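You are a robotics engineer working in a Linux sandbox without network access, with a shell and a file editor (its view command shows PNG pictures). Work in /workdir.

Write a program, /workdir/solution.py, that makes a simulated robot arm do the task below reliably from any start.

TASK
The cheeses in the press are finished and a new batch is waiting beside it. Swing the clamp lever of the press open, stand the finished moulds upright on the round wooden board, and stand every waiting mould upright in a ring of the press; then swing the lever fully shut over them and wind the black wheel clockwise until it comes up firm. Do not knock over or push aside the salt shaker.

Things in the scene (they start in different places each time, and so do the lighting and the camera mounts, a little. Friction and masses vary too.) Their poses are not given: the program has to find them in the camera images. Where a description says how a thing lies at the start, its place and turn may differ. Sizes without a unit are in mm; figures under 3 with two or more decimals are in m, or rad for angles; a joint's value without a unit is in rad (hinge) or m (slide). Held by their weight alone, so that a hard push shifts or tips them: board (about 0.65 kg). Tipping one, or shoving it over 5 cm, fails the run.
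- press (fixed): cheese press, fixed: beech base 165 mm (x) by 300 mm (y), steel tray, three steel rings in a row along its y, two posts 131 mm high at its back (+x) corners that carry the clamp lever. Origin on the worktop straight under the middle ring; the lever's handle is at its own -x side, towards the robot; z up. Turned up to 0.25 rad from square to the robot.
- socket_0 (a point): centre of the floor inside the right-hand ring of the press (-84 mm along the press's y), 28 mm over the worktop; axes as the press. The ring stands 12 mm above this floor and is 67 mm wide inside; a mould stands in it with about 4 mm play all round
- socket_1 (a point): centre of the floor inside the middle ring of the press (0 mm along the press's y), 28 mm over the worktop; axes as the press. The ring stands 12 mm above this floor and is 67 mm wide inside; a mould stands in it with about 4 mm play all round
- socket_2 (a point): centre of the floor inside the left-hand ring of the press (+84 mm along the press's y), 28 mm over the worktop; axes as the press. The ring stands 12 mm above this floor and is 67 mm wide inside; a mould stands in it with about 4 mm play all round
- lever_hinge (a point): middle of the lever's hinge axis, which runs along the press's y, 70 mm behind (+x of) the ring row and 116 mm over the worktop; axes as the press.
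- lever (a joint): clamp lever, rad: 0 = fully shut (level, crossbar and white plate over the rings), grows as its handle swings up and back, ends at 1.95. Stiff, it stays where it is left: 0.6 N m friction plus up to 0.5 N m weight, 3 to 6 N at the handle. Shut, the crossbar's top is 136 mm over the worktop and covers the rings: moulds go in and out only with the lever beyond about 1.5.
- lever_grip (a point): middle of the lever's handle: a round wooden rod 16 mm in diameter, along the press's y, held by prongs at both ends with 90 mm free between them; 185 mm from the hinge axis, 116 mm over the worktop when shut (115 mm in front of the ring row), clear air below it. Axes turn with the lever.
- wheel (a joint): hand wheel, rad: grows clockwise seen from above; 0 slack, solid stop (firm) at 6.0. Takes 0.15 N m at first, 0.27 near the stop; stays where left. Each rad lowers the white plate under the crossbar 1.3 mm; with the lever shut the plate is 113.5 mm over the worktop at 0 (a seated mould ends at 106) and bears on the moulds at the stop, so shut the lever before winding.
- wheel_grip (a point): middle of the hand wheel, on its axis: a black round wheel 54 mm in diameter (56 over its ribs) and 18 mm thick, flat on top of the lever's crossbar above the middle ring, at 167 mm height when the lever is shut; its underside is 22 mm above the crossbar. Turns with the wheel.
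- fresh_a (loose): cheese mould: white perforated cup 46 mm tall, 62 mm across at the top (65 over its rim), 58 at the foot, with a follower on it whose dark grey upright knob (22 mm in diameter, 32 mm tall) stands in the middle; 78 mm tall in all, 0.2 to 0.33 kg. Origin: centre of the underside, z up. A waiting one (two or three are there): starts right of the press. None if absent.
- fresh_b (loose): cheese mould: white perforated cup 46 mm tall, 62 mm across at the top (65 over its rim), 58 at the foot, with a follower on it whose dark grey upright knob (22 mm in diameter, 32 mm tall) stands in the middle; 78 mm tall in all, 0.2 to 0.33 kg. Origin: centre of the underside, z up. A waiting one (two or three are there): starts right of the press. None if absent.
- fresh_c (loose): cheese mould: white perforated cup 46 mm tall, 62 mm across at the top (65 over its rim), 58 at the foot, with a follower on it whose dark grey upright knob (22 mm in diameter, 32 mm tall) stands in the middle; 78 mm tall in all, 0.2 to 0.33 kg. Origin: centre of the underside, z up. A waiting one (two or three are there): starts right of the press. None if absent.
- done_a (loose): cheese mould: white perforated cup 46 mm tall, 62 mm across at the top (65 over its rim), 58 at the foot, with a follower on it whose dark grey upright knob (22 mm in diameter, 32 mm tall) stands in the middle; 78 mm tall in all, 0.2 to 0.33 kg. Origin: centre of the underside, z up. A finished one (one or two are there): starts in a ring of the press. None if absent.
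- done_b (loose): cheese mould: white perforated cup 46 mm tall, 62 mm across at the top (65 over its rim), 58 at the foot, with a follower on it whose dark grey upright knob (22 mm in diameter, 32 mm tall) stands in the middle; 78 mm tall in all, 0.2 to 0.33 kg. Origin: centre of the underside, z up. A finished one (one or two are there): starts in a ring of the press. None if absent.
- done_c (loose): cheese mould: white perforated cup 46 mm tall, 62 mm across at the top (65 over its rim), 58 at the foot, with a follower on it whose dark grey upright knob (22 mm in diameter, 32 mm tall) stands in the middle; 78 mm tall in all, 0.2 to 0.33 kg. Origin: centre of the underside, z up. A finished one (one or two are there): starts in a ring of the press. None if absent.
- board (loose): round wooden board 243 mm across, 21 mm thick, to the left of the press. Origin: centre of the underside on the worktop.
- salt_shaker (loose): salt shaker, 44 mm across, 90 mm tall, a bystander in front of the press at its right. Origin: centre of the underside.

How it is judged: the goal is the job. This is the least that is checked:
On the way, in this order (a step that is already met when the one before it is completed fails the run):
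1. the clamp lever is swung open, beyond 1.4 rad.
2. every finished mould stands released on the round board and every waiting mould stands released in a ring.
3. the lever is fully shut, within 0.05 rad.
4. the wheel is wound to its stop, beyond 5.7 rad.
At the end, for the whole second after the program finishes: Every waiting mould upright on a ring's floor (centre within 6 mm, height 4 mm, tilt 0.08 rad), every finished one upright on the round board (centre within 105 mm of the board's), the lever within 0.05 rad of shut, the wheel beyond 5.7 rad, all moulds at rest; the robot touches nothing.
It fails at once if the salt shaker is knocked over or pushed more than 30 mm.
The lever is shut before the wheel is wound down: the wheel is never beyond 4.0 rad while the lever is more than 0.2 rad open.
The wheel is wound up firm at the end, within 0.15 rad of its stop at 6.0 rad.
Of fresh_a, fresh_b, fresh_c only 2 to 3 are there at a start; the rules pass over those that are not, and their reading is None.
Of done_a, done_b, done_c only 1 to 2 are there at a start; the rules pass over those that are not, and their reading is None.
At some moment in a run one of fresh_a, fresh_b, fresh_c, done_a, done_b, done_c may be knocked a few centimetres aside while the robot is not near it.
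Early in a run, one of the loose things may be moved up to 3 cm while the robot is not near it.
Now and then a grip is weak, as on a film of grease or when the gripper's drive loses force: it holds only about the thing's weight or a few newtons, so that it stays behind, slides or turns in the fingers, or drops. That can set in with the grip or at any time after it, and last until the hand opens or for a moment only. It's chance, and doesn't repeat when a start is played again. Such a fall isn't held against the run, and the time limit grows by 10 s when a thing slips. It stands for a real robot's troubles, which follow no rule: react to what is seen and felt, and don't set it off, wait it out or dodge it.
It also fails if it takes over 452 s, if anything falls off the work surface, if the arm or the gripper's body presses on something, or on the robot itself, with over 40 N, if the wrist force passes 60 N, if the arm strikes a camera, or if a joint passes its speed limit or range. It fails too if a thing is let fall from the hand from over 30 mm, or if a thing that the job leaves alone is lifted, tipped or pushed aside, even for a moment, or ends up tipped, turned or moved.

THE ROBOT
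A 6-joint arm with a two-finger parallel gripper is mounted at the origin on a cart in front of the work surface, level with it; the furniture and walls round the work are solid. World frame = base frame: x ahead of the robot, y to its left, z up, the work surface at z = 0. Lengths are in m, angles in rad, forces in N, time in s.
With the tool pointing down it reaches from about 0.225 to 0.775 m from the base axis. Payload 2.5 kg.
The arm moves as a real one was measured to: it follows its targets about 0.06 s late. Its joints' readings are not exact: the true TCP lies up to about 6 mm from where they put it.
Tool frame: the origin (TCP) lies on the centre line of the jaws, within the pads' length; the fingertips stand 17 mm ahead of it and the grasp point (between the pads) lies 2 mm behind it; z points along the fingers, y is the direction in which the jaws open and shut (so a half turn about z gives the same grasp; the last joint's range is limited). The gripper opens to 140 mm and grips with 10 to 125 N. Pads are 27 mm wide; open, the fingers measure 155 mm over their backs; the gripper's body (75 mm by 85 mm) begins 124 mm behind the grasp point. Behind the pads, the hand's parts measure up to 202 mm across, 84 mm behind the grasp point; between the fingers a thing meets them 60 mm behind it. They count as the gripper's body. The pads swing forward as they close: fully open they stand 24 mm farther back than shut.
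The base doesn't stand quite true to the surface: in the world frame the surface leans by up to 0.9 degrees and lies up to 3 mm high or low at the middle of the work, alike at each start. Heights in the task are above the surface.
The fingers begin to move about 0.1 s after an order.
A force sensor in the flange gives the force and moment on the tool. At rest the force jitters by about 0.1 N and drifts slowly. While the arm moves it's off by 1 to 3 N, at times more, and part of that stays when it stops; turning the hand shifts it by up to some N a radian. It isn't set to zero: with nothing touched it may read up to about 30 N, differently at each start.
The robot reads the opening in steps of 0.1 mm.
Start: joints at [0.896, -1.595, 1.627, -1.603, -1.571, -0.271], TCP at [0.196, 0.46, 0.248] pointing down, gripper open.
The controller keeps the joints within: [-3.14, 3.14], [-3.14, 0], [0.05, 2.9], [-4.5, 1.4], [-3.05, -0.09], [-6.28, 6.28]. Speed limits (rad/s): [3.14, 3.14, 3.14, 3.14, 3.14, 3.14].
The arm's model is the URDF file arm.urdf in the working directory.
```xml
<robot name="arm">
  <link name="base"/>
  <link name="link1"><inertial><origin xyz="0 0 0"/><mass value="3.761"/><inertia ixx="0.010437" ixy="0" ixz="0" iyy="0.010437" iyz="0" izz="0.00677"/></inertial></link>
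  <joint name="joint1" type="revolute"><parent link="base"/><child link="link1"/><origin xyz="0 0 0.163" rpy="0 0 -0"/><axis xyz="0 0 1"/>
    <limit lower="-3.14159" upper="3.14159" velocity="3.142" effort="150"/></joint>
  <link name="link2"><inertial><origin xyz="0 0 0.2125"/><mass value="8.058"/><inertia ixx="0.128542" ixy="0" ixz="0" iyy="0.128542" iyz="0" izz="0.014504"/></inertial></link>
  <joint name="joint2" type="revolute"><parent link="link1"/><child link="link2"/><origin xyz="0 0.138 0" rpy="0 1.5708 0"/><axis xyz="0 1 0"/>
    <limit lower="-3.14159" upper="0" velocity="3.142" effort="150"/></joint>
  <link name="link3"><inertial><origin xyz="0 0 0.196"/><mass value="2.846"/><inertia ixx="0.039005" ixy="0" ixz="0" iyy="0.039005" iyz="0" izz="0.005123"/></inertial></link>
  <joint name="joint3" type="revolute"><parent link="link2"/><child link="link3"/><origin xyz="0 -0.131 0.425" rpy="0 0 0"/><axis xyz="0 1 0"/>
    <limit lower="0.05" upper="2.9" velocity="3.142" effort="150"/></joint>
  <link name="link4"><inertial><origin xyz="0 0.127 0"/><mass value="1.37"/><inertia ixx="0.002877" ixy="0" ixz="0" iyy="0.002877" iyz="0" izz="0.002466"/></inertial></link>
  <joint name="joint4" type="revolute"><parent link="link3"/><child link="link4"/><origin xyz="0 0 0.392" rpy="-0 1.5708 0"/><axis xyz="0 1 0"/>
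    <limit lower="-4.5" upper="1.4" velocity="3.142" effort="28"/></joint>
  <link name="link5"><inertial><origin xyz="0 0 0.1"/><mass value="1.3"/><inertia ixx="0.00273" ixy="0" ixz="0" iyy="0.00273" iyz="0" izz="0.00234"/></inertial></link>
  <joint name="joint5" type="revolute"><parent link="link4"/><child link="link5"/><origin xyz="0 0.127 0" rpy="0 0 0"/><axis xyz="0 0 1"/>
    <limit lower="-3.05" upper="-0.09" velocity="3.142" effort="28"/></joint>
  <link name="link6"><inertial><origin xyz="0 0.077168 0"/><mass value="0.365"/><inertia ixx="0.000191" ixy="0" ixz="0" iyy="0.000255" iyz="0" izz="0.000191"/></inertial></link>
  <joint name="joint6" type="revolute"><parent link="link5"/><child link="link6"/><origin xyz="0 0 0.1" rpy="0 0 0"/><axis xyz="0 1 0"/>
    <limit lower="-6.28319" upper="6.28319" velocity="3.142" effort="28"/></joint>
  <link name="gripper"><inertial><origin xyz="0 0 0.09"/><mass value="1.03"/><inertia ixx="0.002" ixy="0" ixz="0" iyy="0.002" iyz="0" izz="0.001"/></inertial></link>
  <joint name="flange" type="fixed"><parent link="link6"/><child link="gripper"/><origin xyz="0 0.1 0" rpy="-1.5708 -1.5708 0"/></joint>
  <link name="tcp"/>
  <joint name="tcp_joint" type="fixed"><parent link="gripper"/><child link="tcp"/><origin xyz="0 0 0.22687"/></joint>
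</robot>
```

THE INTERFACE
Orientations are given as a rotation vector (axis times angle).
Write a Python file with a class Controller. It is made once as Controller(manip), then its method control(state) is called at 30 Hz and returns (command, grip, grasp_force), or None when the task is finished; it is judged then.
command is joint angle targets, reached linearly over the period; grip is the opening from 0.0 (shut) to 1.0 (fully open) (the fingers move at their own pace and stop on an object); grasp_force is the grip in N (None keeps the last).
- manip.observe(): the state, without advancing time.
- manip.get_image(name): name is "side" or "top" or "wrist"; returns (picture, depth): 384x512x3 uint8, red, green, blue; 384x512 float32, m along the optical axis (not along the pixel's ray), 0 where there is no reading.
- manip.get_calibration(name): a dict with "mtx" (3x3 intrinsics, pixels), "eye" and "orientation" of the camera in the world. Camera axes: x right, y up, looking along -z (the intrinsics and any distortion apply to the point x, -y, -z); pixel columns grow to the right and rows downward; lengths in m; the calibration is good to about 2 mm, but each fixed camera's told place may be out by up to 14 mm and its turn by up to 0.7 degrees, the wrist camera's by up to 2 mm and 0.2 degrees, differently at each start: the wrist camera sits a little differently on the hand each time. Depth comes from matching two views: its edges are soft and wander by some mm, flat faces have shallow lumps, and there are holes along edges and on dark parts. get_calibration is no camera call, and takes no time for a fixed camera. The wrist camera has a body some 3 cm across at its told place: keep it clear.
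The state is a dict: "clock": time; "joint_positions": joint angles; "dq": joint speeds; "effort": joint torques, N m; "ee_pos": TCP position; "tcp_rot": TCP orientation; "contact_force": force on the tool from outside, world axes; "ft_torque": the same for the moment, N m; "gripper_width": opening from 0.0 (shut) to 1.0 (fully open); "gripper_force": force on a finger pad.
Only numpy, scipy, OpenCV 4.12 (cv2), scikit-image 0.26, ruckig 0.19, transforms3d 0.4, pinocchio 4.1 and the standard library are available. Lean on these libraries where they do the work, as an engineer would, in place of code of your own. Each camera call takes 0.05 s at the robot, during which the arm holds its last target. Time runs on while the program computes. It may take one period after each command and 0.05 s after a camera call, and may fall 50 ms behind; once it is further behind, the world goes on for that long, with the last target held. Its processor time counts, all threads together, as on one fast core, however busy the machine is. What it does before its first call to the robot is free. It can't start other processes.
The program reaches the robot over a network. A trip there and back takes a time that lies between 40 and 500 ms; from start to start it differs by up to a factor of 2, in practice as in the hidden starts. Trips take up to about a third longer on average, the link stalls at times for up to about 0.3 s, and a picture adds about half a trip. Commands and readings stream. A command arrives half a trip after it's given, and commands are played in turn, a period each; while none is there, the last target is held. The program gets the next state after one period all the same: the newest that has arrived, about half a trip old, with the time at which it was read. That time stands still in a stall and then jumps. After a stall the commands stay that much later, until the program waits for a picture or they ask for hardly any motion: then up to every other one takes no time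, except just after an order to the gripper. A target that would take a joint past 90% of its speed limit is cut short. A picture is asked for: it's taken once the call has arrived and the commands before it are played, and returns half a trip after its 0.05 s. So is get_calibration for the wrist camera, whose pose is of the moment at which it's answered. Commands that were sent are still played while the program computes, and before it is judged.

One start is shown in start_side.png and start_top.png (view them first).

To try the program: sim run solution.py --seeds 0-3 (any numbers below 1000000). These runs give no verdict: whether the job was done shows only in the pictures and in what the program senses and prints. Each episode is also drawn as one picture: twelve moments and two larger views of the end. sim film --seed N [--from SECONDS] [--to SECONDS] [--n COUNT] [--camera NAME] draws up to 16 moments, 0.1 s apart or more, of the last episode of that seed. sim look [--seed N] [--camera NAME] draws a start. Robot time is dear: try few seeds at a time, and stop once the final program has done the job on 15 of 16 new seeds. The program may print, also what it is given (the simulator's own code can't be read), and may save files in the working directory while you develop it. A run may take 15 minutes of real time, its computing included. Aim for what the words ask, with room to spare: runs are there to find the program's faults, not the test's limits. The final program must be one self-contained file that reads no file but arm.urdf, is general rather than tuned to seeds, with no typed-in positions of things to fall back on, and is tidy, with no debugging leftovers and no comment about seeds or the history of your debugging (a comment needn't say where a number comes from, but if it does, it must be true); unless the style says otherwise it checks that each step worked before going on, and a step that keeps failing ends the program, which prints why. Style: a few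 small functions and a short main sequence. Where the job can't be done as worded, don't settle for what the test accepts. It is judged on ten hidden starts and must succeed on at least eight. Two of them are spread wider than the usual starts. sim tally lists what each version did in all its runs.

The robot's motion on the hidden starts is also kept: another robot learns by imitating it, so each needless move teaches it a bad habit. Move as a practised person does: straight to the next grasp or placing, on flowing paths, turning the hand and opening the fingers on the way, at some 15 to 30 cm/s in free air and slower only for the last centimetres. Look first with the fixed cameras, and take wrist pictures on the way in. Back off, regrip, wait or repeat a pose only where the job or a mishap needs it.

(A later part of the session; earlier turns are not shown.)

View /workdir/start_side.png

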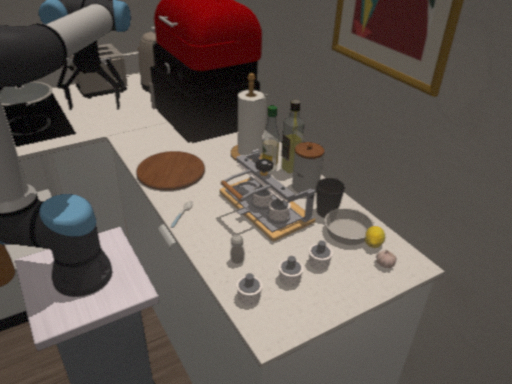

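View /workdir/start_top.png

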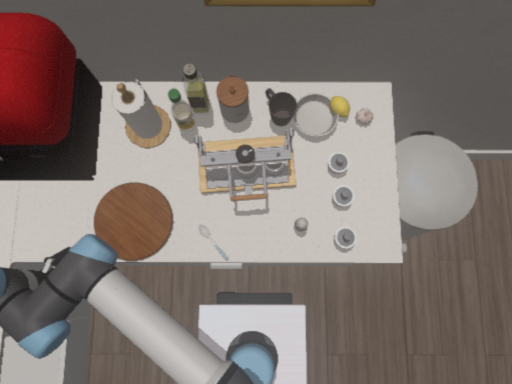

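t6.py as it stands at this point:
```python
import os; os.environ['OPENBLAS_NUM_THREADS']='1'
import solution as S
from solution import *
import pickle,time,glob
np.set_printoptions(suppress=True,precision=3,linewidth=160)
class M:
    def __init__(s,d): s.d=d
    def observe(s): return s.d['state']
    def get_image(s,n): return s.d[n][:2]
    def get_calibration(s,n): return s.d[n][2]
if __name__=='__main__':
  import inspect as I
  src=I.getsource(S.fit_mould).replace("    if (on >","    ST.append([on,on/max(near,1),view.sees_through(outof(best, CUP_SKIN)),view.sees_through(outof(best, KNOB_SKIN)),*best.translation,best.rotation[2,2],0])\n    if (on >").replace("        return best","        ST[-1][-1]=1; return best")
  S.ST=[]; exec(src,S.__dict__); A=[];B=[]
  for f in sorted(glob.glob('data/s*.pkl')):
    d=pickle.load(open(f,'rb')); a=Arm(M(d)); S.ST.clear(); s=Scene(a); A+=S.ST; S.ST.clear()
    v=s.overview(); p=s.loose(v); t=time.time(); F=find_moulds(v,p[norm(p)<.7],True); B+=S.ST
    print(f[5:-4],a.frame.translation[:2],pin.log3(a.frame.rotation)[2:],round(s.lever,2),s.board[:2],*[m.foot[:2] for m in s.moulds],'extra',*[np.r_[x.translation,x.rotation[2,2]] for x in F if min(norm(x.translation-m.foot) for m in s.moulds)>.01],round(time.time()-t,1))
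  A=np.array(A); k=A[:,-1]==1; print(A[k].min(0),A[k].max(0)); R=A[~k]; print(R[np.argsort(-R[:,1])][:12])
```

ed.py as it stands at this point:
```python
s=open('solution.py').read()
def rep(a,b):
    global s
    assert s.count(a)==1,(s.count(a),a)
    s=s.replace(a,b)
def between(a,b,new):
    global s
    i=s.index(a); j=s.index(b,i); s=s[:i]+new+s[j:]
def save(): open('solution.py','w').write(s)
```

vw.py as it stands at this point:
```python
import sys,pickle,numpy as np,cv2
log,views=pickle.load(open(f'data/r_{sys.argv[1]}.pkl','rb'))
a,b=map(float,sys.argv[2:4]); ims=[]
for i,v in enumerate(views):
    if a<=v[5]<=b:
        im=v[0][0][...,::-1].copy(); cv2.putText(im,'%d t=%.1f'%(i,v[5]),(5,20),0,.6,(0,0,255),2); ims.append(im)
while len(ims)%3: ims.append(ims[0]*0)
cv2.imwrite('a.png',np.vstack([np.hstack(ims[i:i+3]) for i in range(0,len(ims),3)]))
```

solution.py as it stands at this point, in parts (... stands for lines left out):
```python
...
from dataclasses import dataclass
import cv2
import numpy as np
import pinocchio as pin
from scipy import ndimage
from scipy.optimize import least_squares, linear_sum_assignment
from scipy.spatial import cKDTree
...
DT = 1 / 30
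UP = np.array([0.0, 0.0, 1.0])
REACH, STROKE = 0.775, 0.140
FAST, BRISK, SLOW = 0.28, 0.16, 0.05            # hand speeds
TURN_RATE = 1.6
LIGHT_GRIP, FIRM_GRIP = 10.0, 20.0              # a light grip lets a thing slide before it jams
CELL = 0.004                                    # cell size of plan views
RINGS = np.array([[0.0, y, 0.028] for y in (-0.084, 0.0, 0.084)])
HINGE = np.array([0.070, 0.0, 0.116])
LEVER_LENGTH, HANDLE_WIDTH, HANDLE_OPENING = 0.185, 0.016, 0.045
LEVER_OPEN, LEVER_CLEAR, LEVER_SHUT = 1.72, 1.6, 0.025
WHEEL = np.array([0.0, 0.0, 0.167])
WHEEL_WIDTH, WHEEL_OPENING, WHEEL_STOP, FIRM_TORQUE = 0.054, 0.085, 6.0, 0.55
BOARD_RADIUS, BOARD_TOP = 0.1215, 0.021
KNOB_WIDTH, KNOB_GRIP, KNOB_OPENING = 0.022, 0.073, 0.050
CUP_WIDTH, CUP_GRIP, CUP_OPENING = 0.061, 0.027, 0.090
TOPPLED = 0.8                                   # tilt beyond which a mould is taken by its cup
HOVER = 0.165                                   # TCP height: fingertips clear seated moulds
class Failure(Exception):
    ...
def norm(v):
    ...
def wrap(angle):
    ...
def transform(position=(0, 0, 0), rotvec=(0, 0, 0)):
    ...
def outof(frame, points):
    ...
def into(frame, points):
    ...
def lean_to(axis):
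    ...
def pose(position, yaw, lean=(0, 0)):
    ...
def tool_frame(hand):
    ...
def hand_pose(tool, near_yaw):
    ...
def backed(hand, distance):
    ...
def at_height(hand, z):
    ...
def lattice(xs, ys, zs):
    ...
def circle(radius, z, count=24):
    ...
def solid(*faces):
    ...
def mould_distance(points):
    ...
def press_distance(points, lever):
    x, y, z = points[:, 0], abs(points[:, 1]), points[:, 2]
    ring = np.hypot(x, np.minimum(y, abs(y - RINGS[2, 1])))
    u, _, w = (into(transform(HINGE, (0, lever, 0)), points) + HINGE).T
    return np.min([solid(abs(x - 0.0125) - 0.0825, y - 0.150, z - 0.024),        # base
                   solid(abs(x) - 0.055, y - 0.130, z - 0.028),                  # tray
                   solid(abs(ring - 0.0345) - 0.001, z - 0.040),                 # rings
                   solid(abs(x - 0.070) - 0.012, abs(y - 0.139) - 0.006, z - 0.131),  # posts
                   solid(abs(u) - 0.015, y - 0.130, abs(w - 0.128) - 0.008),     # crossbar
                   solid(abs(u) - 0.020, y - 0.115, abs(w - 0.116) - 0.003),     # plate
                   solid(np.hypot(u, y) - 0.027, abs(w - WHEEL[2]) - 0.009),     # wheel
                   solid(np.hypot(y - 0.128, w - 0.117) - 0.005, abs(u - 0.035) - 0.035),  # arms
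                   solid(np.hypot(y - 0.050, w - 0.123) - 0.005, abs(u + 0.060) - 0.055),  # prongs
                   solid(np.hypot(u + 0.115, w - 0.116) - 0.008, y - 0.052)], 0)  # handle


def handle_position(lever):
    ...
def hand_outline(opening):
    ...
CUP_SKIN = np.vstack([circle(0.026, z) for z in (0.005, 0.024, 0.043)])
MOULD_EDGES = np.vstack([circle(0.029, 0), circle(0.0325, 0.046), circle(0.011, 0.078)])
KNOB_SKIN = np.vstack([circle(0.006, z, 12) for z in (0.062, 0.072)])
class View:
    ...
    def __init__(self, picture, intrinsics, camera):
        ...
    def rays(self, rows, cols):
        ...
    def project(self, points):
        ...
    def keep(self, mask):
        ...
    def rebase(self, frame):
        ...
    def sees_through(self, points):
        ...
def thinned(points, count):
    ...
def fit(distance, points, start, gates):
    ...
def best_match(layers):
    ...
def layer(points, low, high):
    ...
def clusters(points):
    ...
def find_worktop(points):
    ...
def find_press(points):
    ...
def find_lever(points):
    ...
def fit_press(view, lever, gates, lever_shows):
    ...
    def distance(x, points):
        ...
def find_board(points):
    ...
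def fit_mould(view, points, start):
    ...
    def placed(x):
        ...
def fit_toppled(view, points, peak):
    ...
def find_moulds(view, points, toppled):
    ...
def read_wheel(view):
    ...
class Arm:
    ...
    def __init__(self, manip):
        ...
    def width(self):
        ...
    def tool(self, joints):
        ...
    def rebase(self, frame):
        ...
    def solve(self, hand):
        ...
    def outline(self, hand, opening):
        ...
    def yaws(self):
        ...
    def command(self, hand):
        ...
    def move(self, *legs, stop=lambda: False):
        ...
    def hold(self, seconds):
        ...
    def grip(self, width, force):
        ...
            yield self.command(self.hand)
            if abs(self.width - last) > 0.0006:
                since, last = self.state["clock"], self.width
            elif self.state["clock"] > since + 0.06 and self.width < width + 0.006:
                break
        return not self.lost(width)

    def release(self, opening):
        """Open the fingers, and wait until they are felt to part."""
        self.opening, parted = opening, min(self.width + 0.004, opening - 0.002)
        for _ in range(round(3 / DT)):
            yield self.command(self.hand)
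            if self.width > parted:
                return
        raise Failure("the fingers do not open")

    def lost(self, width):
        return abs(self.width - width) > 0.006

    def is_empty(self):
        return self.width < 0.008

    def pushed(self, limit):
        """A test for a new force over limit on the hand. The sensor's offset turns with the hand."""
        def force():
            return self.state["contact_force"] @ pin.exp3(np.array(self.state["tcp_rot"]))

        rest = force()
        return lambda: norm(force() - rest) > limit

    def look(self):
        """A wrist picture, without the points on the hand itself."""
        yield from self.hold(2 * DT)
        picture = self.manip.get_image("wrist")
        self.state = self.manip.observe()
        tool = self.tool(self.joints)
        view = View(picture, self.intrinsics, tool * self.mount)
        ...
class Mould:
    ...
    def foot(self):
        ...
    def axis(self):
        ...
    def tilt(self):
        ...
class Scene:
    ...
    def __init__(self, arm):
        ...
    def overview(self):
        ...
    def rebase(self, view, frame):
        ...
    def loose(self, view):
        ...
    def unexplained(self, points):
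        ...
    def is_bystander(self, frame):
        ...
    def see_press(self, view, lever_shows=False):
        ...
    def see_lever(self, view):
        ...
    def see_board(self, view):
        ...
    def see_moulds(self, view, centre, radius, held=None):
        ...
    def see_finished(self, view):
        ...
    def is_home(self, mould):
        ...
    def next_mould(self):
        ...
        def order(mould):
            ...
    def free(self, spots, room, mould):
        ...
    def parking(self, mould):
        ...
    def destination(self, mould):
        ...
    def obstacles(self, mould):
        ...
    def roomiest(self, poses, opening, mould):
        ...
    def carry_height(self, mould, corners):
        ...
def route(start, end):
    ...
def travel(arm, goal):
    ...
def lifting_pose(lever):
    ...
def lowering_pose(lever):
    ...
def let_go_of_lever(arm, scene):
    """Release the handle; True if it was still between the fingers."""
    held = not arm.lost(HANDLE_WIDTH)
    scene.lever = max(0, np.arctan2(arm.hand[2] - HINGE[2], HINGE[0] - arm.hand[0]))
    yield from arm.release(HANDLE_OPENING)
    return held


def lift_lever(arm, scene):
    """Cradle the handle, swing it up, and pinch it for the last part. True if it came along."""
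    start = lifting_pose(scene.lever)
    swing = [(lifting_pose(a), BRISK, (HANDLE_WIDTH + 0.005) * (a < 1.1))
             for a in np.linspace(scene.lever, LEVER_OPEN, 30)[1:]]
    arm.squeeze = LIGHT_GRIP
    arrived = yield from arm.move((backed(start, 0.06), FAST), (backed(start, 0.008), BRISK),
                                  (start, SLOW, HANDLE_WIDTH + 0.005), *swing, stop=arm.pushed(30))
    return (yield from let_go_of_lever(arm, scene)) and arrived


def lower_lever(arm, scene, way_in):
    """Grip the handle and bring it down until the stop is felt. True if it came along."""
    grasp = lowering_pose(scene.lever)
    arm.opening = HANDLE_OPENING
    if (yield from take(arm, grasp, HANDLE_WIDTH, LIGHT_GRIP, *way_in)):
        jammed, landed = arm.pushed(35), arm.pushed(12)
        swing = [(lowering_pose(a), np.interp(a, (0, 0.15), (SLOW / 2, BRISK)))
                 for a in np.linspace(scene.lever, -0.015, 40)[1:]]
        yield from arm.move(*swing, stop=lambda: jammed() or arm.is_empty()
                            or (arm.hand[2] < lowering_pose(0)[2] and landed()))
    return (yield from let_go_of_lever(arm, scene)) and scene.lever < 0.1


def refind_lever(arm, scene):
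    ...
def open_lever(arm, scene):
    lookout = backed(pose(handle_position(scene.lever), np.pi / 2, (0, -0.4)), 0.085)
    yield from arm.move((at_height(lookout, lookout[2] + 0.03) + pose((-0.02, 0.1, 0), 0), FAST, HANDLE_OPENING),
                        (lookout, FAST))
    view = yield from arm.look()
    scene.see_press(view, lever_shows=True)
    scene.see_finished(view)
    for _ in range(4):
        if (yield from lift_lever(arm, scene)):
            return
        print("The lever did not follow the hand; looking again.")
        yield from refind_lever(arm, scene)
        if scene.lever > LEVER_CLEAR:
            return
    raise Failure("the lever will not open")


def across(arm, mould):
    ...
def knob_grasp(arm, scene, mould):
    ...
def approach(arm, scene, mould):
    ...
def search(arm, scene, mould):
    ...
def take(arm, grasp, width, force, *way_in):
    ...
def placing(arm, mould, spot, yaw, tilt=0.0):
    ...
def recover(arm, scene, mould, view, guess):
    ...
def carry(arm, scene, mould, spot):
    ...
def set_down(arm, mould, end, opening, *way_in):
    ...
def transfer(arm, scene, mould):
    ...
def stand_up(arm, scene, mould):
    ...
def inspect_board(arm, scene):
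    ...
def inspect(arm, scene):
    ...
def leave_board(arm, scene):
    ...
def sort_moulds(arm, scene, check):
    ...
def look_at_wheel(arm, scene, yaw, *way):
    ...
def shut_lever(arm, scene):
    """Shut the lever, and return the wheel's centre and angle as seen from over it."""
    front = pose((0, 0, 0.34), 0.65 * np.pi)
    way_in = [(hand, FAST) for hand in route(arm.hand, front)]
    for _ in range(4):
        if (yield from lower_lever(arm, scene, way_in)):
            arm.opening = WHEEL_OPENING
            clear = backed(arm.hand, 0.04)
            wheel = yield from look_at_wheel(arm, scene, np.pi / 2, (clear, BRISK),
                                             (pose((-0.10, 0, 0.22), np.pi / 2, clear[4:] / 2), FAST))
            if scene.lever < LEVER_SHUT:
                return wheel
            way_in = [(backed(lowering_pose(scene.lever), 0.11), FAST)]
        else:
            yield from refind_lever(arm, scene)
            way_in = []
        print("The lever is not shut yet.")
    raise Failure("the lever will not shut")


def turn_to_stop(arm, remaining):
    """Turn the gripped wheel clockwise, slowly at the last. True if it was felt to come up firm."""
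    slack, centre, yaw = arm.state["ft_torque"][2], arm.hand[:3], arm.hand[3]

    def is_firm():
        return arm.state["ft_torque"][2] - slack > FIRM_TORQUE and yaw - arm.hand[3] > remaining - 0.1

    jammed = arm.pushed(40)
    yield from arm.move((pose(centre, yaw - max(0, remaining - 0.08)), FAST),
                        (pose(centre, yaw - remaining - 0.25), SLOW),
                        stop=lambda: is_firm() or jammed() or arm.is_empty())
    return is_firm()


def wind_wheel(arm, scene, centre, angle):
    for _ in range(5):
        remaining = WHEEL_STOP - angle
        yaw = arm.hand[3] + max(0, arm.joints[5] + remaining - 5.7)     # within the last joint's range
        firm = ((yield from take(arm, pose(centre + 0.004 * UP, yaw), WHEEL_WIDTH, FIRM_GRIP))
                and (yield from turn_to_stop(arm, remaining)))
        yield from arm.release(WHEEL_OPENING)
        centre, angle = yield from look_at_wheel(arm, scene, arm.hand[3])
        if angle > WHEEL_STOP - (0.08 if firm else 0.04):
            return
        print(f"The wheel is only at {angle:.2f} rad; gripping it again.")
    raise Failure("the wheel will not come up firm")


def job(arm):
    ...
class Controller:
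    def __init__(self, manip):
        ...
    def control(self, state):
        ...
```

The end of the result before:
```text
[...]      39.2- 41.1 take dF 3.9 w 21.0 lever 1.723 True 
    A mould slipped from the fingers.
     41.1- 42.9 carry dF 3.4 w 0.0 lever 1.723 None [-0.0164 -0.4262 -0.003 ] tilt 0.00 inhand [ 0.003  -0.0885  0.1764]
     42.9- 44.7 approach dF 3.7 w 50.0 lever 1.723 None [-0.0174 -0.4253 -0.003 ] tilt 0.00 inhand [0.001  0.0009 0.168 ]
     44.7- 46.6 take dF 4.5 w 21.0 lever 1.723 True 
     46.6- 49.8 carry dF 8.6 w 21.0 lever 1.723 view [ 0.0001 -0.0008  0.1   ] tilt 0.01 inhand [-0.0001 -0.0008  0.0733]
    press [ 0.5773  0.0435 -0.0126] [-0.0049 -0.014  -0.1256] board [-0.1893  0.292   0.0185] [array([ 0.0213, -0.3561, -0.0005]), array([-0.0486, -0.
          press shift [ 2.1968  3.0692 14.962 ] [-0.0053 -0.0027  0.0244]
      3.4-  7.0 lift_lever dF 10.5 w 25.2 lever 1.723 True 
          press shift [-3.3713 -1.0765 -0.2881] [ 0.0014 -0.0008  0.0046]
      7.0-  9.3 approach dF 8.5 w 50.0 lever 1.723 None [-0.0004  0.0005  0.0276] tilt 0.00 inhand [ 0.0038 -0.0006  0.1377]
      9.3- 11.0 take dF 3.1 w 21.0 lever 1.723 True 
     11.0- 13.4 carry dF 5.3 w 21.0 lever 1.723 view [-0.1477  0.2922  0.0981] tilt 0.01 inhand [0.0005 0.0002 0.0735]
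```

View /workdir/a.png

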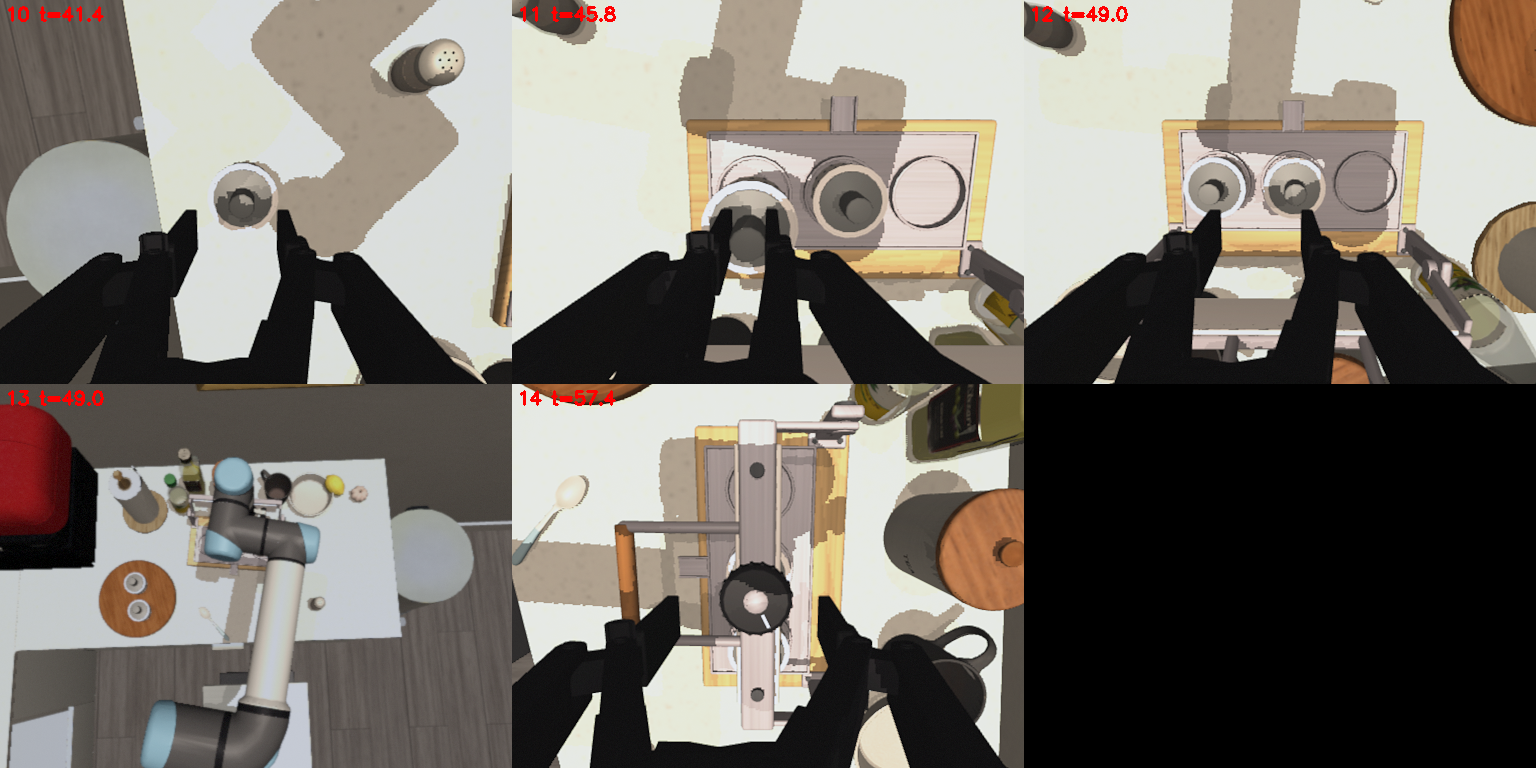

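```bash
cd /workdir; cat > t7.py <<'E'
from t6 import *
def mk(v):
    view=View(v[0],v[1],pin.SE3(v[2])); x,y,z=into(tool_frame(v[3]),view.points).T
    fingers = (z < 0.020) & (abs(x) < 0.022) & (abs(abs(y) - v[4] / 2 - 0.007) < 0.011)
    view.keep(~fingers & ~((z < -0.02) & (abs(x) < 0.045) & (abs(y) < 0.11))); return view
def edge(view,p,n):
    c=view.rgb.astype(float); s=(c[...,0]-c[...,2])/(c[...,0]+c[...,2]+1)
    t=np.linspace(-.008,.008,81); n=np.array(n,float); al=np.cross(UP,n)
    pr=np.mean([ndimage.map_coordinates(s,view.project(np.array(p)+t[:,None]*n+a*al)[0],order=1) for a in np.linspace(-.015,.015,15)],0)
    return t[np.argmin(ndimage.gaussian_filter1d(pr,3,order=1))]*1000
if __name__=='__main__':
  out={'pick':[],'place':[],'insp':[]}
  for f in sorted(glob.glob('data/r_*.pkl'))[:14]:
    for v in pickle.load(open(f,'rb'))[1]:
        h=v[3]
        if v[2][2,3]<1 and abs(h[3]-np.pi)<.1 and abs(h[1])<.1 and abs(h[0])<.02:
            view=mk(v); view.rebase(transform(np.random.randn(3)*[.002,.002,.001],(0,0,.01*np.random.randn()))); fr,_=fit_press(view,1.72,(.012,.004),False); view.rebase(fr)
            a,b=edge(view,(-.07,.1,.024),(-1,0,0)),edge(view,(-.07,-.1,.024),(-1,0,0)); l,r=edge(view,(-.04,.15,.024),(0,1,0)),edge(view,(-.04,-.15,.024),(0,-1,0))
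            out['insp' if h[2]>.21 else 'pick' if v[4]>.04 else 'place'].append([(a+b)/2,(a-b)/2,(l-r)/2,(l+r)/2])
  for k,o in out.items(): o=np.array(o); print(k,len(o),'x,yaw*100mm,y,width mean',o.mean(0),'sd',o.std(0),'max',abs(o).max(0))
E
python t7.py
```

```text
pick 16 x,yaw*100mm,y,width mean [-0.562 -0.237 -0.131 -2.244] sd [0.218 0.357 1.623 0.811] max [1.  0.7 2.5 4.1]
place 19 x,yaw*100mm,y,width mean [-0.579 -0.168 -0.495 -2.295] sd [0.199 0.232 1.783 1.099] max [0.9 0.6 3.4 4.8]
insp 8 x,yaw*100mm,y,width mean [-0.45  -0.325 -1.338 -1.712] sd [0.158 0.192 0.26  0.314] max [0.8 0.6 1.7 2.2]
```

```bash
cd /workdir; cat > t8.py <<'E'
from t7 import *
ims=[];PP=[]
for f in sorted(glob.glob('data/r_*.pkl'))[:14]:
    for v in pickle.load(open(f,'rb'))[1]:
        h=v[3]
        if v[2][2,3]<1 and abs(h[3]-np.pi)<.1 and abs(h[1])<.1 and abs(h[0])<.02:
            view=mk(v); fr,_=fit_press(view,1.72,(.012,.004),False); view.rebase(fr); PP.append(view.points)
            if v[4]>.04: continue
            x,y=np.mgrid[-100:100,-340:340]*.0005
            px=view.project(np.c_[x.ravel(),y.ravel(),np.full(x.size,.04)])[0].reshape(2,*x.shape).astype(np.float32)
            im=cv2.remap(view.rgb[...,::-1].copy(),px[1],px[0],cv2.INTER_CUBIC)
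            for r in RINGS:
                for p in circle(.0345,0,16)+r: cv2.circle(im,(round(p[1]*2000+340),round(p[0]*2000+100)),1,(0,0,255),-1)
            ims.append(im)
P=np.vstack(PP); prof=[]
for k,a in ((abs(P[:,0])<.004,1),(abs(P[:,0]+.045)<.004,1),(abs(abs(P[:,1])-.084)<.004,0)):
    H=np.histogram2d(P[k,2],P[k,a],(220,1360),((-.005,.05),(-.17,.17)))[0][::-1]; im=cv2.cvtColor(np.uint8(np.clip(H*120,0,255)),cv2.COLOR_GRAY2BGR); im[:,::40,0]=120; im[::40,:,0]=120; prof.append(im)
cv2.imwrite('a.png',np.vstack([np.hstack(ims[i:i+2]) for i in range(0,10,2)]+prof))
E
python t8.py
```

View /workdir/a.png

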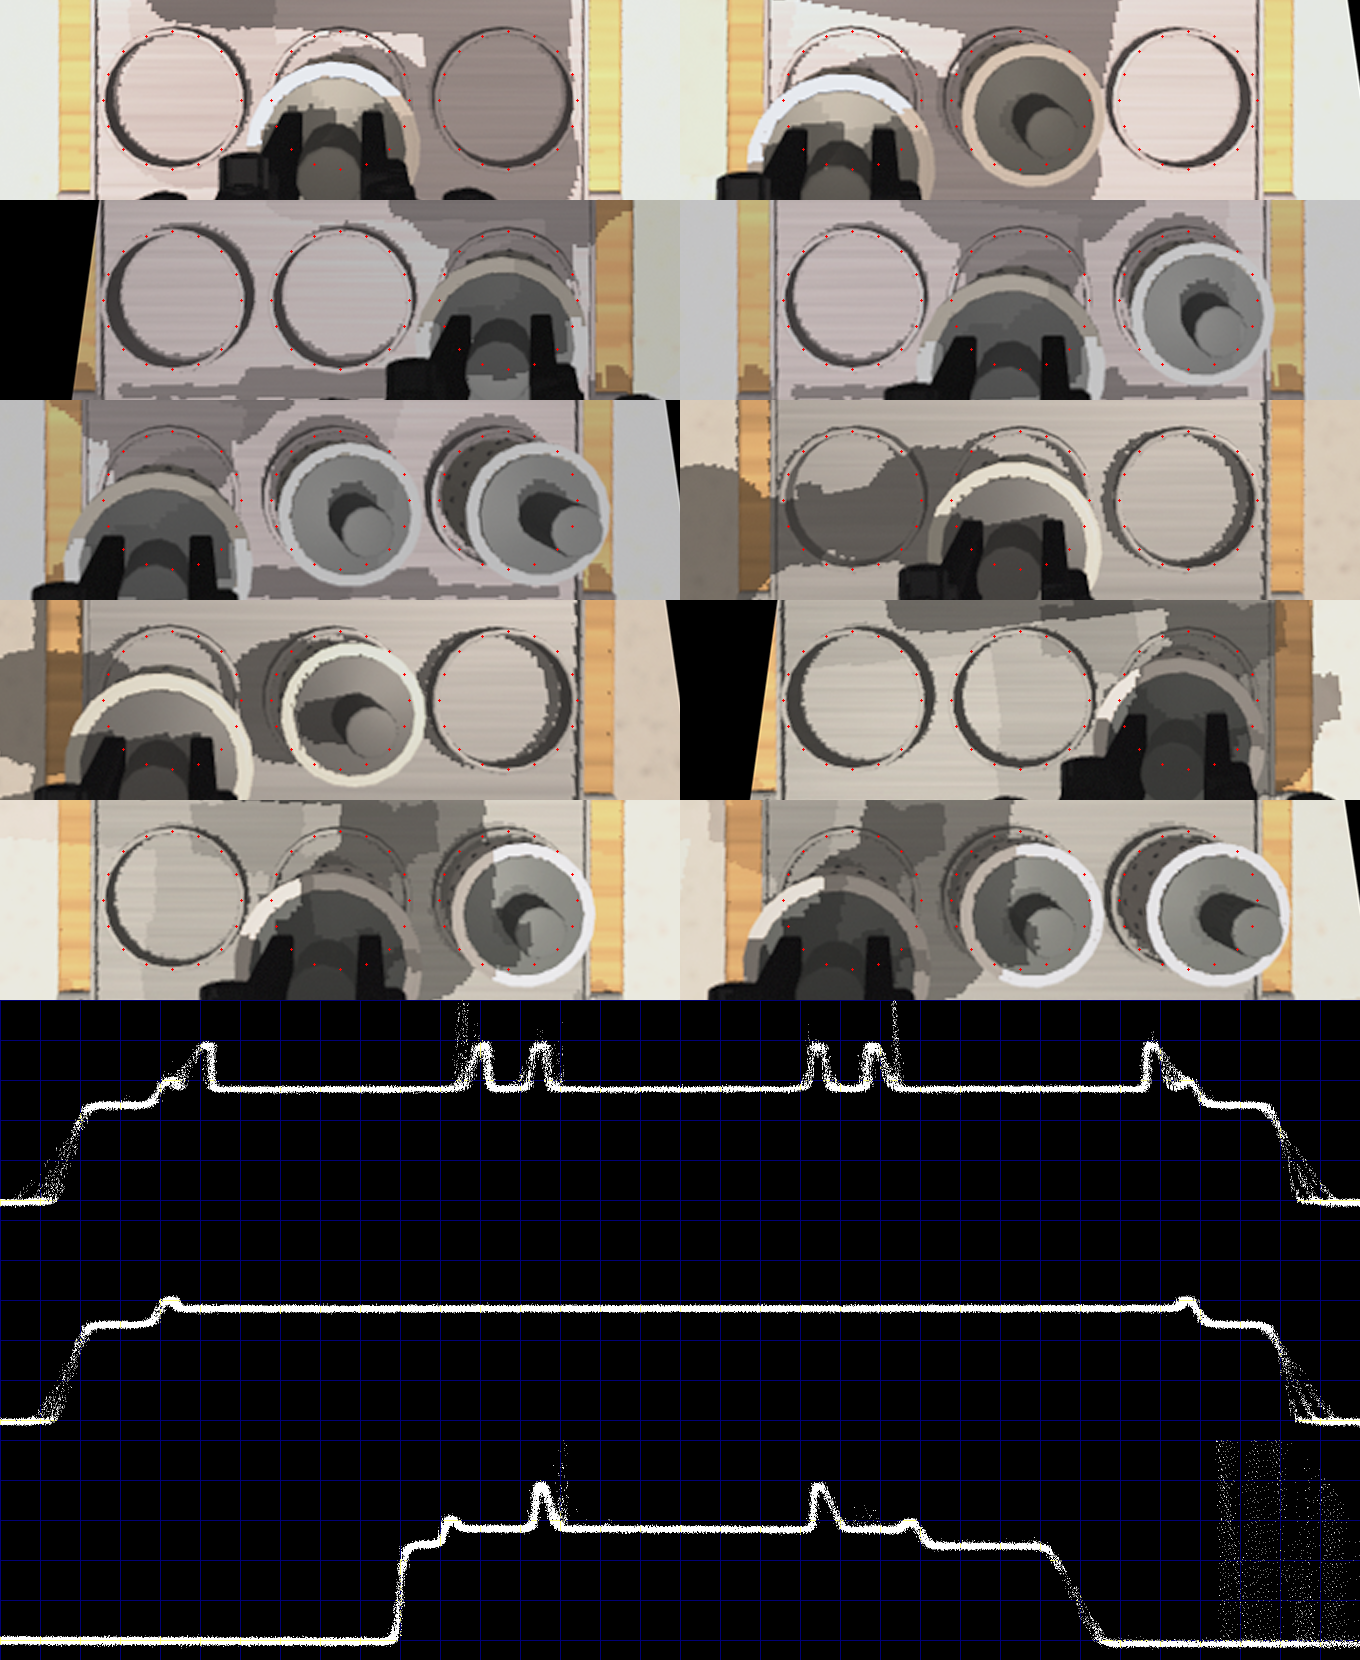

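```bash
cd /workdir; python - <<'E'
from ed import *
rep("abs(x) - 0.055, y - 0.130","abs(x) - 0.060, y - 0.130")
rep("abs(ring - 0.0345) - 0.001, z","abs(ring - 0.035) - 0.0015, z")
between("    def release","    def lost",'''    def release(self, opening):
        """Open the fingers and give them time to part."""
        self.opening = opening
        yield from self.hold(0.2)

    def settle(self):
        """Wait until the readings have caught up with the commands."""
        for _ in range(round(1.5 / DT)):
            if abs(self.state["joint_positions"] - self.joints).max() < 0.02:
                return
            yield self.command(self.hand)

''')
between("    def pushed","    def look",'''    def pushed(self, limit):
        """A test for a new force over limit, in both world and tool axes: the offset turns with the hand."""
        def force():
            world = np.array(self.state["contact_force"])
            return np.array([world, world @ pin.exp3(np.array(self.state["tcp_rot"]))])

        rest = force()
        return lambda: norm(force() - rest).min() > limit

''')
rep("stop=arm.pushed(30))\n","stop=arm.pushed(30))\n    yield from arm.settle()\n")
rep("    jammed = arm.pushed(40)","    jammed = arm.pushed(35)")
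save()
E
cat > inj.py <<'E'
_rng=np.random.default_rng()
G['todo']={}; G['cur']=None; G['open']=0
def _mark(name):
    f=globals()[name]
    def g(*a,**k):
        G['cur']=[name,G['todo'][name].pop(0)] if G['todo'].get(name) else None
        r=yield from f(*a,**k); G['cur']=None; G['open']=0; return r
    globals()[name]=g
for _n in ('carry','lower_lever','lift_lever','turn_to_stop','set_down'): _mark(_n)
def _h(c):
    if G['cur']:
        G['cur'][1]-=1
        if G['cur'][1]==0: G['open']={'carry':7,'set_down':7,'turn_to_stop':30}.get(G['cur'][0],22); print('   INJECT',G['cur'][0],G['arm'].hand[:3])
    if G['open']>0: G['open']-=1; return c[0],{'carry':.2,'set_down':.2,'turn_to_stop':.42}.get(G['cur'][0],.9),c[2]
    return c
G['hook']=_h
E
(cat solution.py devtail.py inj.py; echo "G['todo']={'carry':[int(_rng.integers(22,50)) if i%2==0 else -1 for i in range(8)],'turn_to_stop':[40]}") > dev.py; sim run dev.py --seeds 10-13 > o.txt;  grep -v -E " take dF [0-9]\.|drawn" o.txt | cut -c1-130
```

```text
seed 10: ran (24.63 s, 0.71 s of it while the program computed)
  peaks (forces smoothed over 0.04 s; joint_speed as a share of its limit): {'wrist_N': 9.16, 'joint_speed': 0.45}
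  printed:
    press [ 0.5826  0.0088 -0.0027] [ 0.0033 -0.0102 -0.1837] board [-0.2361  0.328   0.0185] [array([-0.0621, -0.2173, -0.0017]),
          press shift [ 2.8335 -6.5806  4.3643] [-0.0143 -0.0056  0.0158]
      4.1-  7.9 lift_lever dF 11.2 w 15.4 lever 1.723 True 
          press shift [ 2.3155 -1.4408  1.2842] [ 0.0004 -0.004  -0.0011]
      7.9- 10.5 approach dF 9.5 w 50.0 lever 1.723 None [-0.0001  0.0853  0.0276] tilt 0.00 inhand [-0.0022 -0.0002  0.1361]
       INJECT carry [-0.0841  0.1903  0.148 ]
    A mould slipped from the fingers.
    A mould is not where it was; looking for it.
    Stopped: a mould is nowhere to be seen.
    id 2154681
seed 11: stopped at 50.05 s: the force at the wrist passed 60 N (50.05 s, 1.47 s of it while the program computed)
  peaks (forces smoothed over 0.04 s; joint_speed as a share of its limit): {'wrist_N': 60.64, 'joint_speed': 0.54}
  printed:
    press [ 0.5433  0.0132 -0.0055] [-0.0058 -0.0035 -0.232 ] board [-0.1802  0.304   0.0179] [array([ 0.0951, -0.2468, -0.0002]),
          press shift [20.4059  2.2328  7.5757] [-0.0038 -0.0161  0.0033]
      3.5-  7.1 lift_lever dF 10.0 w 15.4 lever 1.723 True 
          press shift [-1.7322  2.87   -1.2315] [0.0052 0.0015 0.0058]
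      7.1-  9.4 approach dF 12.0 w 50.0 lever 1.723 None [-0.001  -0.0841  0.0278] tilt 0.00 inhand [0.0022 0.0026 0.1388]
       INJECT carry [-0.0535  0.0297  0.148 ]
    A mould slipped from the fingers.
     11.1- 13.4 carry dF 5.2 w 0.0 lever 1.723 None [-0.1086  0.0709  0.0286] tilt 1.52 inhand [-0.0389 -0.1621  0.1194]
     13.4- 15.3 approach dF 3.0 w 50.0 lever 1.723 None [-0.1098  0.069   0.0284] tilt 1.52 inhand [ 0.0213 -0.0019  0.1566]
     17.9- 22.2 set_down dF 16.6 w 59.9 lever 1.723 None [-0.1802  0.304   0.0215] tilt 0.02 inhand [-0.023   0.      0.0142]
     15.3- 22.2 stand_up dF 13.8 w 59.9 lever 1.723 None [-0.1802  0.304   0.0215] tilt 0.02 inhand [-0.023   0.      0.0142]
     22.2- 26.0 approach dF 13.3 w 50.0 lever 1.723 None [ 0.0933 -0.2492 -0.0008] tilt 0.00 inhand [ 0.0018 -0.0024  0.1658]
     27.7- 30.5 carry dF 5.3 w 21.0 lever 1.723 view [0.0001 0.0842 0.0747] tilt 0.01 inhand [-0.0001  0.0002  0.0733]
     30.5- 31.6 set_down dF 3.2 w 21.0 lever 1.723 None [-0.      0.084   0.0292] tilt 0.01 inhand [-0.0001  0.0002  0.0733]
     31.6- 34.5 approach dF 4.2 w 50.0 lever 1.723 None [-0.0261 -0.3608 -0.0013] tilt 0.00 inhand [-0.      0.0023  0.1663]
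       INJECT carry [-0.0231 -0.3196  0.1749]
    A mould slipped from the fingers.
     36.2- 38.5 carry dF 4.8 w 0.0 lever 1.723 None [-0.0119 -0.3393  0.0249] tilt 1.01 inhand [ 0.005  -0.2429  0.1503]
    A mould is not where it was; looking for it.
     40.4- 41.9 search dF 2.4 w 50.0 lever 1.723 None [-0.0335 -0.3092  0.0263] tilt 1.51 inhand [0.0135 0.0301 0.2737]
    A mould is not where it was; looking for it.
     43.5- 45.2 search dF 2.1 w 50.0 lever 1.723 None [-0.0338 -0.3088  0.0265] tilt 1.51 inhand [0.0003 0.0004 0.2735]
     38.5- 46.8 approach dF 7.3 w 50.0 lever 1.723 None [-0.0327 -0.3115  0.0272] tilt 1.51 inhand [ 0.0189 -0.0026  0.1578]
seed 12: ran (54.74 s, 0.97 s of it while the program computed)
  peaks (forces smoothed over 0.04 s; joint_speed as a share of its limit): {'wrist_N': 45.46, 'joint_speed': 0.69}
  printed:
    press [ 0.554   0.0654 -0.0045] [ 0.0044 -0.0213 -0.1586] board [-0.1694  0.296   0.0178] [array([ 0.1383, -0.3936, -0.0008]),
          press shift [  1.3537 -10.0101   7.0987] [-0.0154  0.0043  0.0055]
      3.7-  7.4 lift_lever dF 12.5 w 15.4 lever 1.723 True 
      7.4-  9.9 approach dF 10.5 w 50.0 lever 1.723 None [-0.0012 -0.0856  0.0278] tilt 0.00 inhand [ 0.0021 -0.0026  0.1376]
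       INJECT carry [-0.063   0.0547  0.148 ]
    A mould slipped from the fingers.
     11.6- 14.4 carry dF 8.6 w 0.0 lever 1.723 None [-0.1226  0.1548  0.031 ] tilt 1.52 inhand [-0.0429 -0.1322  0.117 ]
     14.4- 16.3 approach dF 6.7 w 50.0 lever 1.723 None [-0.1235  0.1528  0.0299] tilt 1.52 inhand [ 0.0209 -0.002   0.1551]
    The fingers did not get their grip.
     16.3- 21.4 take dF 47.4 w 68.6 lever 1.723 False 
     16.3- 21.4 stand_up dF 47.4 w 68.6 lever 1.723 None [-0.1235  0.1528  0.0299] tilt 1.52 inhand [-0.023   0.      0.0141]
    A mould is not where it was; looking for it.
     23.4- 25.0 search dF 7.3 w 50.0 lever 1.723 None [-0.1229  0.1491  0.0294] tilt 1.52 inhand [-0.0006 -0.0037  0.2706]
     21.4- 26.6 approach dF 47.3 w 50.0 lever 1.723 None [-0.1229  0.1502  0.0301] tilt 1.52 inhand [0.02   0.0011 0.1549]
     26.6- 29.2 take dF 48.8 w 66.4 lever 1.723 True 
     29.2- 33.3 set_down dF 52.0 w 59.3 lever 1.723 None [-0.1694  0.296   0.0215] tilt 0.02 inhand [-0.0364  0.      0.0227]
     26.6- 33.3 stand_up dF 48.8 w 59.3 lever 1.723 None [-0.1694  0.296   0.0215] tilt 0.02 inhand [-0.0364  0.      0.0227]
     33.3- 37.2 approach dF 7.9 w 50.0 lever 1.723 None [-0.1381 -0.3422 -0.0016] tilt 0.00 inhand [0.001  0.0002 0.1666]
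     38.9- 42.1 carry dF 5.5 w 21.0 lever 1.723 view [0.0006 0.0837 0.1136] tilt 0.01 inhand [-0.0006 -0.0003  0.0732]
     42.1- 43.6 set_down dF 2.4 w 21.0 lever 1.723 None [0.     0.084  0.0293] tilt 0.01 inhand [-0.0006 -0.0003  0.0732]
     43.6- 46.7 approach dF 5.1 w 50.0 lever 1.723 None [ 0.0825 -0.388  -0.0038] tilt 0.00 inhand [-0.0676  0.0203  0.1688]
       INJECT carry [ 0.0381 -0.2922  0.1735]
    A mould slipped from the fingers.
     48.7- 51.5 carry dF 5.7 w 0.0 lever 1.723 None [-0.0217 -0.1832  0.0268] tilt 1.52 inhand [ 0.0217 -0.1253  0.1468]
     51.5- 53.1 approach dF 3.4 w 50.0 lever 1.723 None [-0.0223 -0.1829  0.0258] tilt 1.52 inhand [0.0206 0.0003 0.1592]
    Stopped: the hand has no room to handle a mould.
    id 2026456
seed 13: ran (34.78 s, 0.72 s of it while the program computed)
  peaks (forces smoothed over 0.04 s; joint_speed as a share of its limit): {'wrist_N': 9.6, 'joint_speed': 0.5}
  printed:
    press [0.588  0.0663 0.0061] [-0.0002 -0.0242 -0.1213] board [-0.1833  0.272   0.0184] [array([ 0.0567, -0.355 , -0.0022]), ar
          press shift [ -8.5047 -10.1682  -0.9238] [-0.0096  0.006   0.0103]
      3.9-  7.7 lift_lever dF 12.1 w 15.2 lever 1.723 True 
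      7.7- 10.3 approach dF 13.5 w 50.0 lever 1.723 None [0.0013 0.0002 0.0275] tilt 0.00 inhand [0.0013 0.0007 0.1383]
       INJECT carry [-0.0794  0.119   0.148 ]
    A mould slipped from the fingers.
     12.1- 14.8 carry dF 5.5 w 0.0 lever 1.723 None [-0.1302  0.1233  0.0004] tilt 0.00 inhand [-0.0531 -0.1487  0.1476]
     14.8- 16.8 approach dF 8.0 w 50.0 lever 1.723 None [-0.1315  0.1221  0.    ] tilt 0.00 inhand [ 0.0013 -0.0012  0.165 ]
     18.7- 20.9 carry dF 4.5 w 21.0 lever 1.723 view [-0.1831  0.2721  0.0747] tilt 0.01 inhand [-0.0002  0.0001  0.0733]
     20.9- 22.2 set_down dF 4.5 w 21.0 lever 1.723 None [-0.181  0.284  0.021] tilt 0.01 inhand [-0.0002  0.0001  0.0733]
     22.2- 26.3 approach dF 12.1 w 50.0 lever 1.723 None [ 0.0495 -0.3552 -0.0014] tilt 0.00 inhand [ 0.0072 -0.0002  0.1664]
       INJECT carry [ 0.     -0.1366  0.148 ]
    A mould slipped from the fingers.
     28.3- 31.2 carry dF 4.7 w 0.0 lever 1.723 None [-0.0035 -0.1076  0.0554] tilt 1.52 inhand [ 0.0035 -0.1076  0.0926]
     31.2- 33.1 approach dF 2.8 w 50.0 lever 1.723 None [-0.0035 -0.1064  0.0557] tilt 1.52 inhand [0.0051 0.0007 0.1298]
    Stopped: the hand has no room to handle a mould.
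    id 2261046
4 run
```

```bash
cd /workdir; python vw.py 2154681 13 25; cp a.png a1.png; python vw.py 2026456 16 17; cp a.png a2.png;  python vw.py 2026456 52 54; cp a.png a3.png; python vw.py 2261046 32 34; python -c "
import cv2,numpy as np
a=cv2.imread('a1.png'); cv2.imwrite('a.png',np.vstack([a,np.hstack([cv2.imread(f)[:,:512] for f in ('a2.png','a3.png','a.png')])]))"; sim film --seed 11 --from 47 --to 50.1 --n 8 --camera wrist
```

View /workdir/a.png

View /workdir/pics/part_11_0.png

```text
picture: /workdir/pics/part_1_11.png
```

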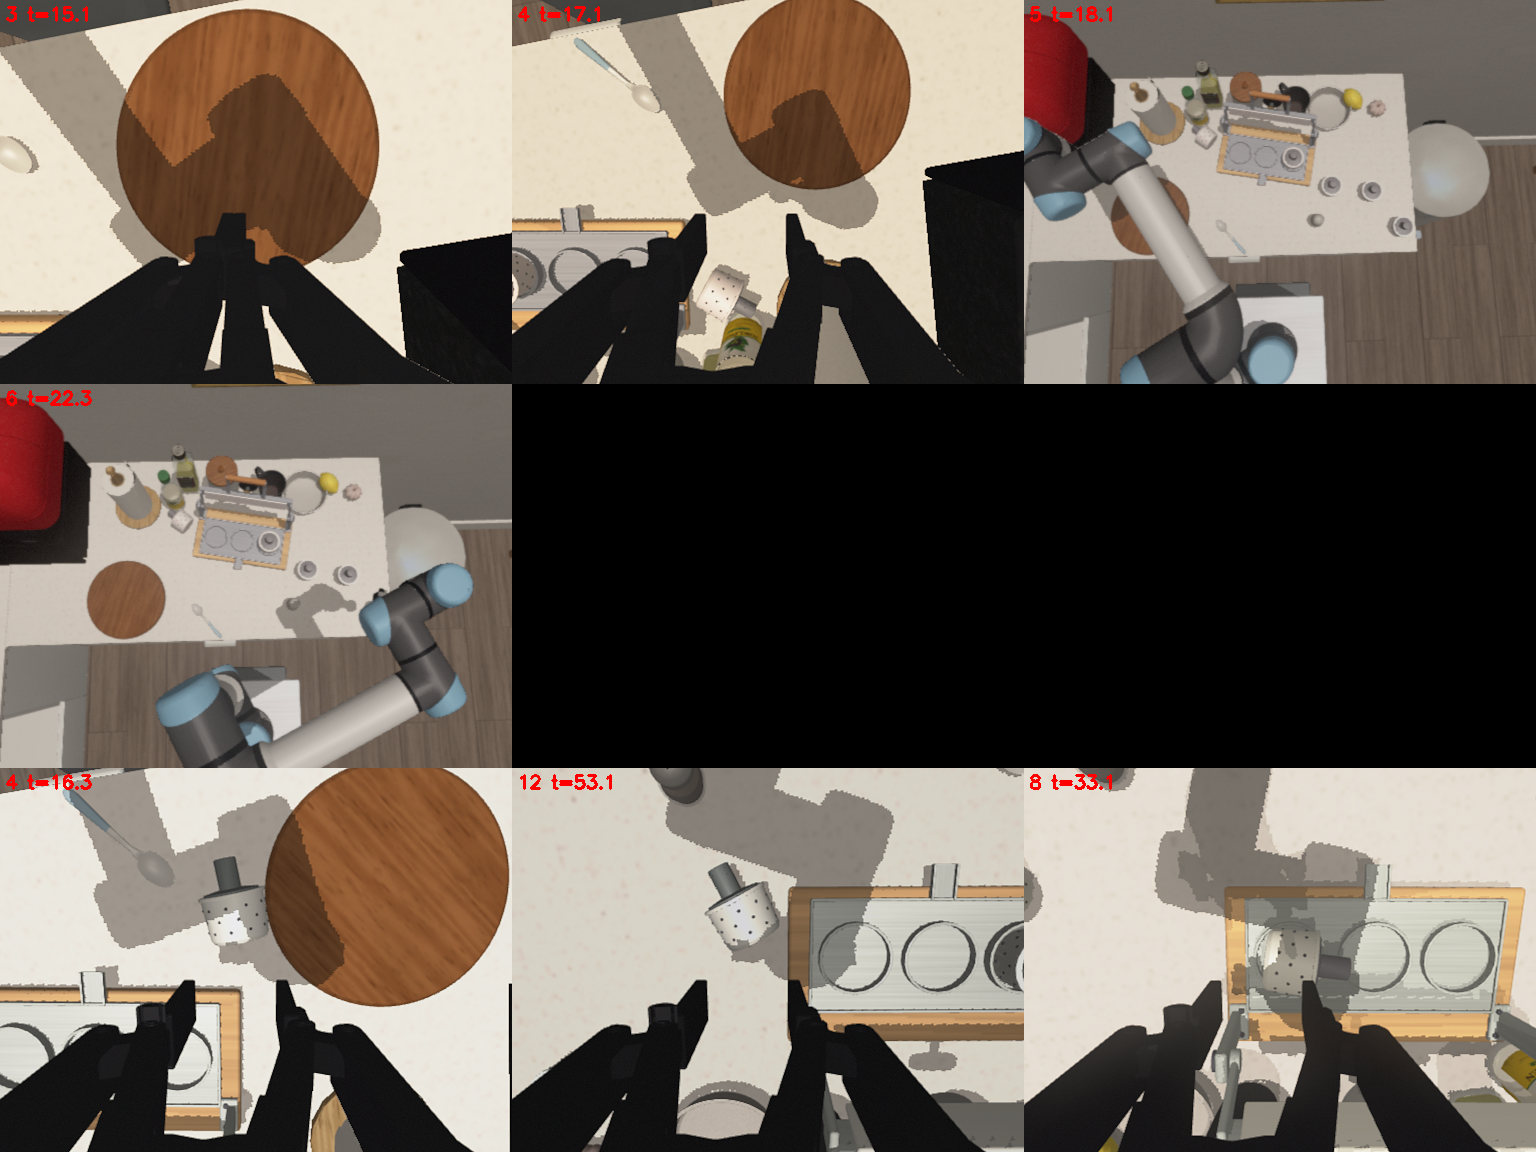

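```text
The path /workdir/pics/part_11_0.png does not exist. Please provide a valid path.
```

View /workdir/pics/part_1_11.png

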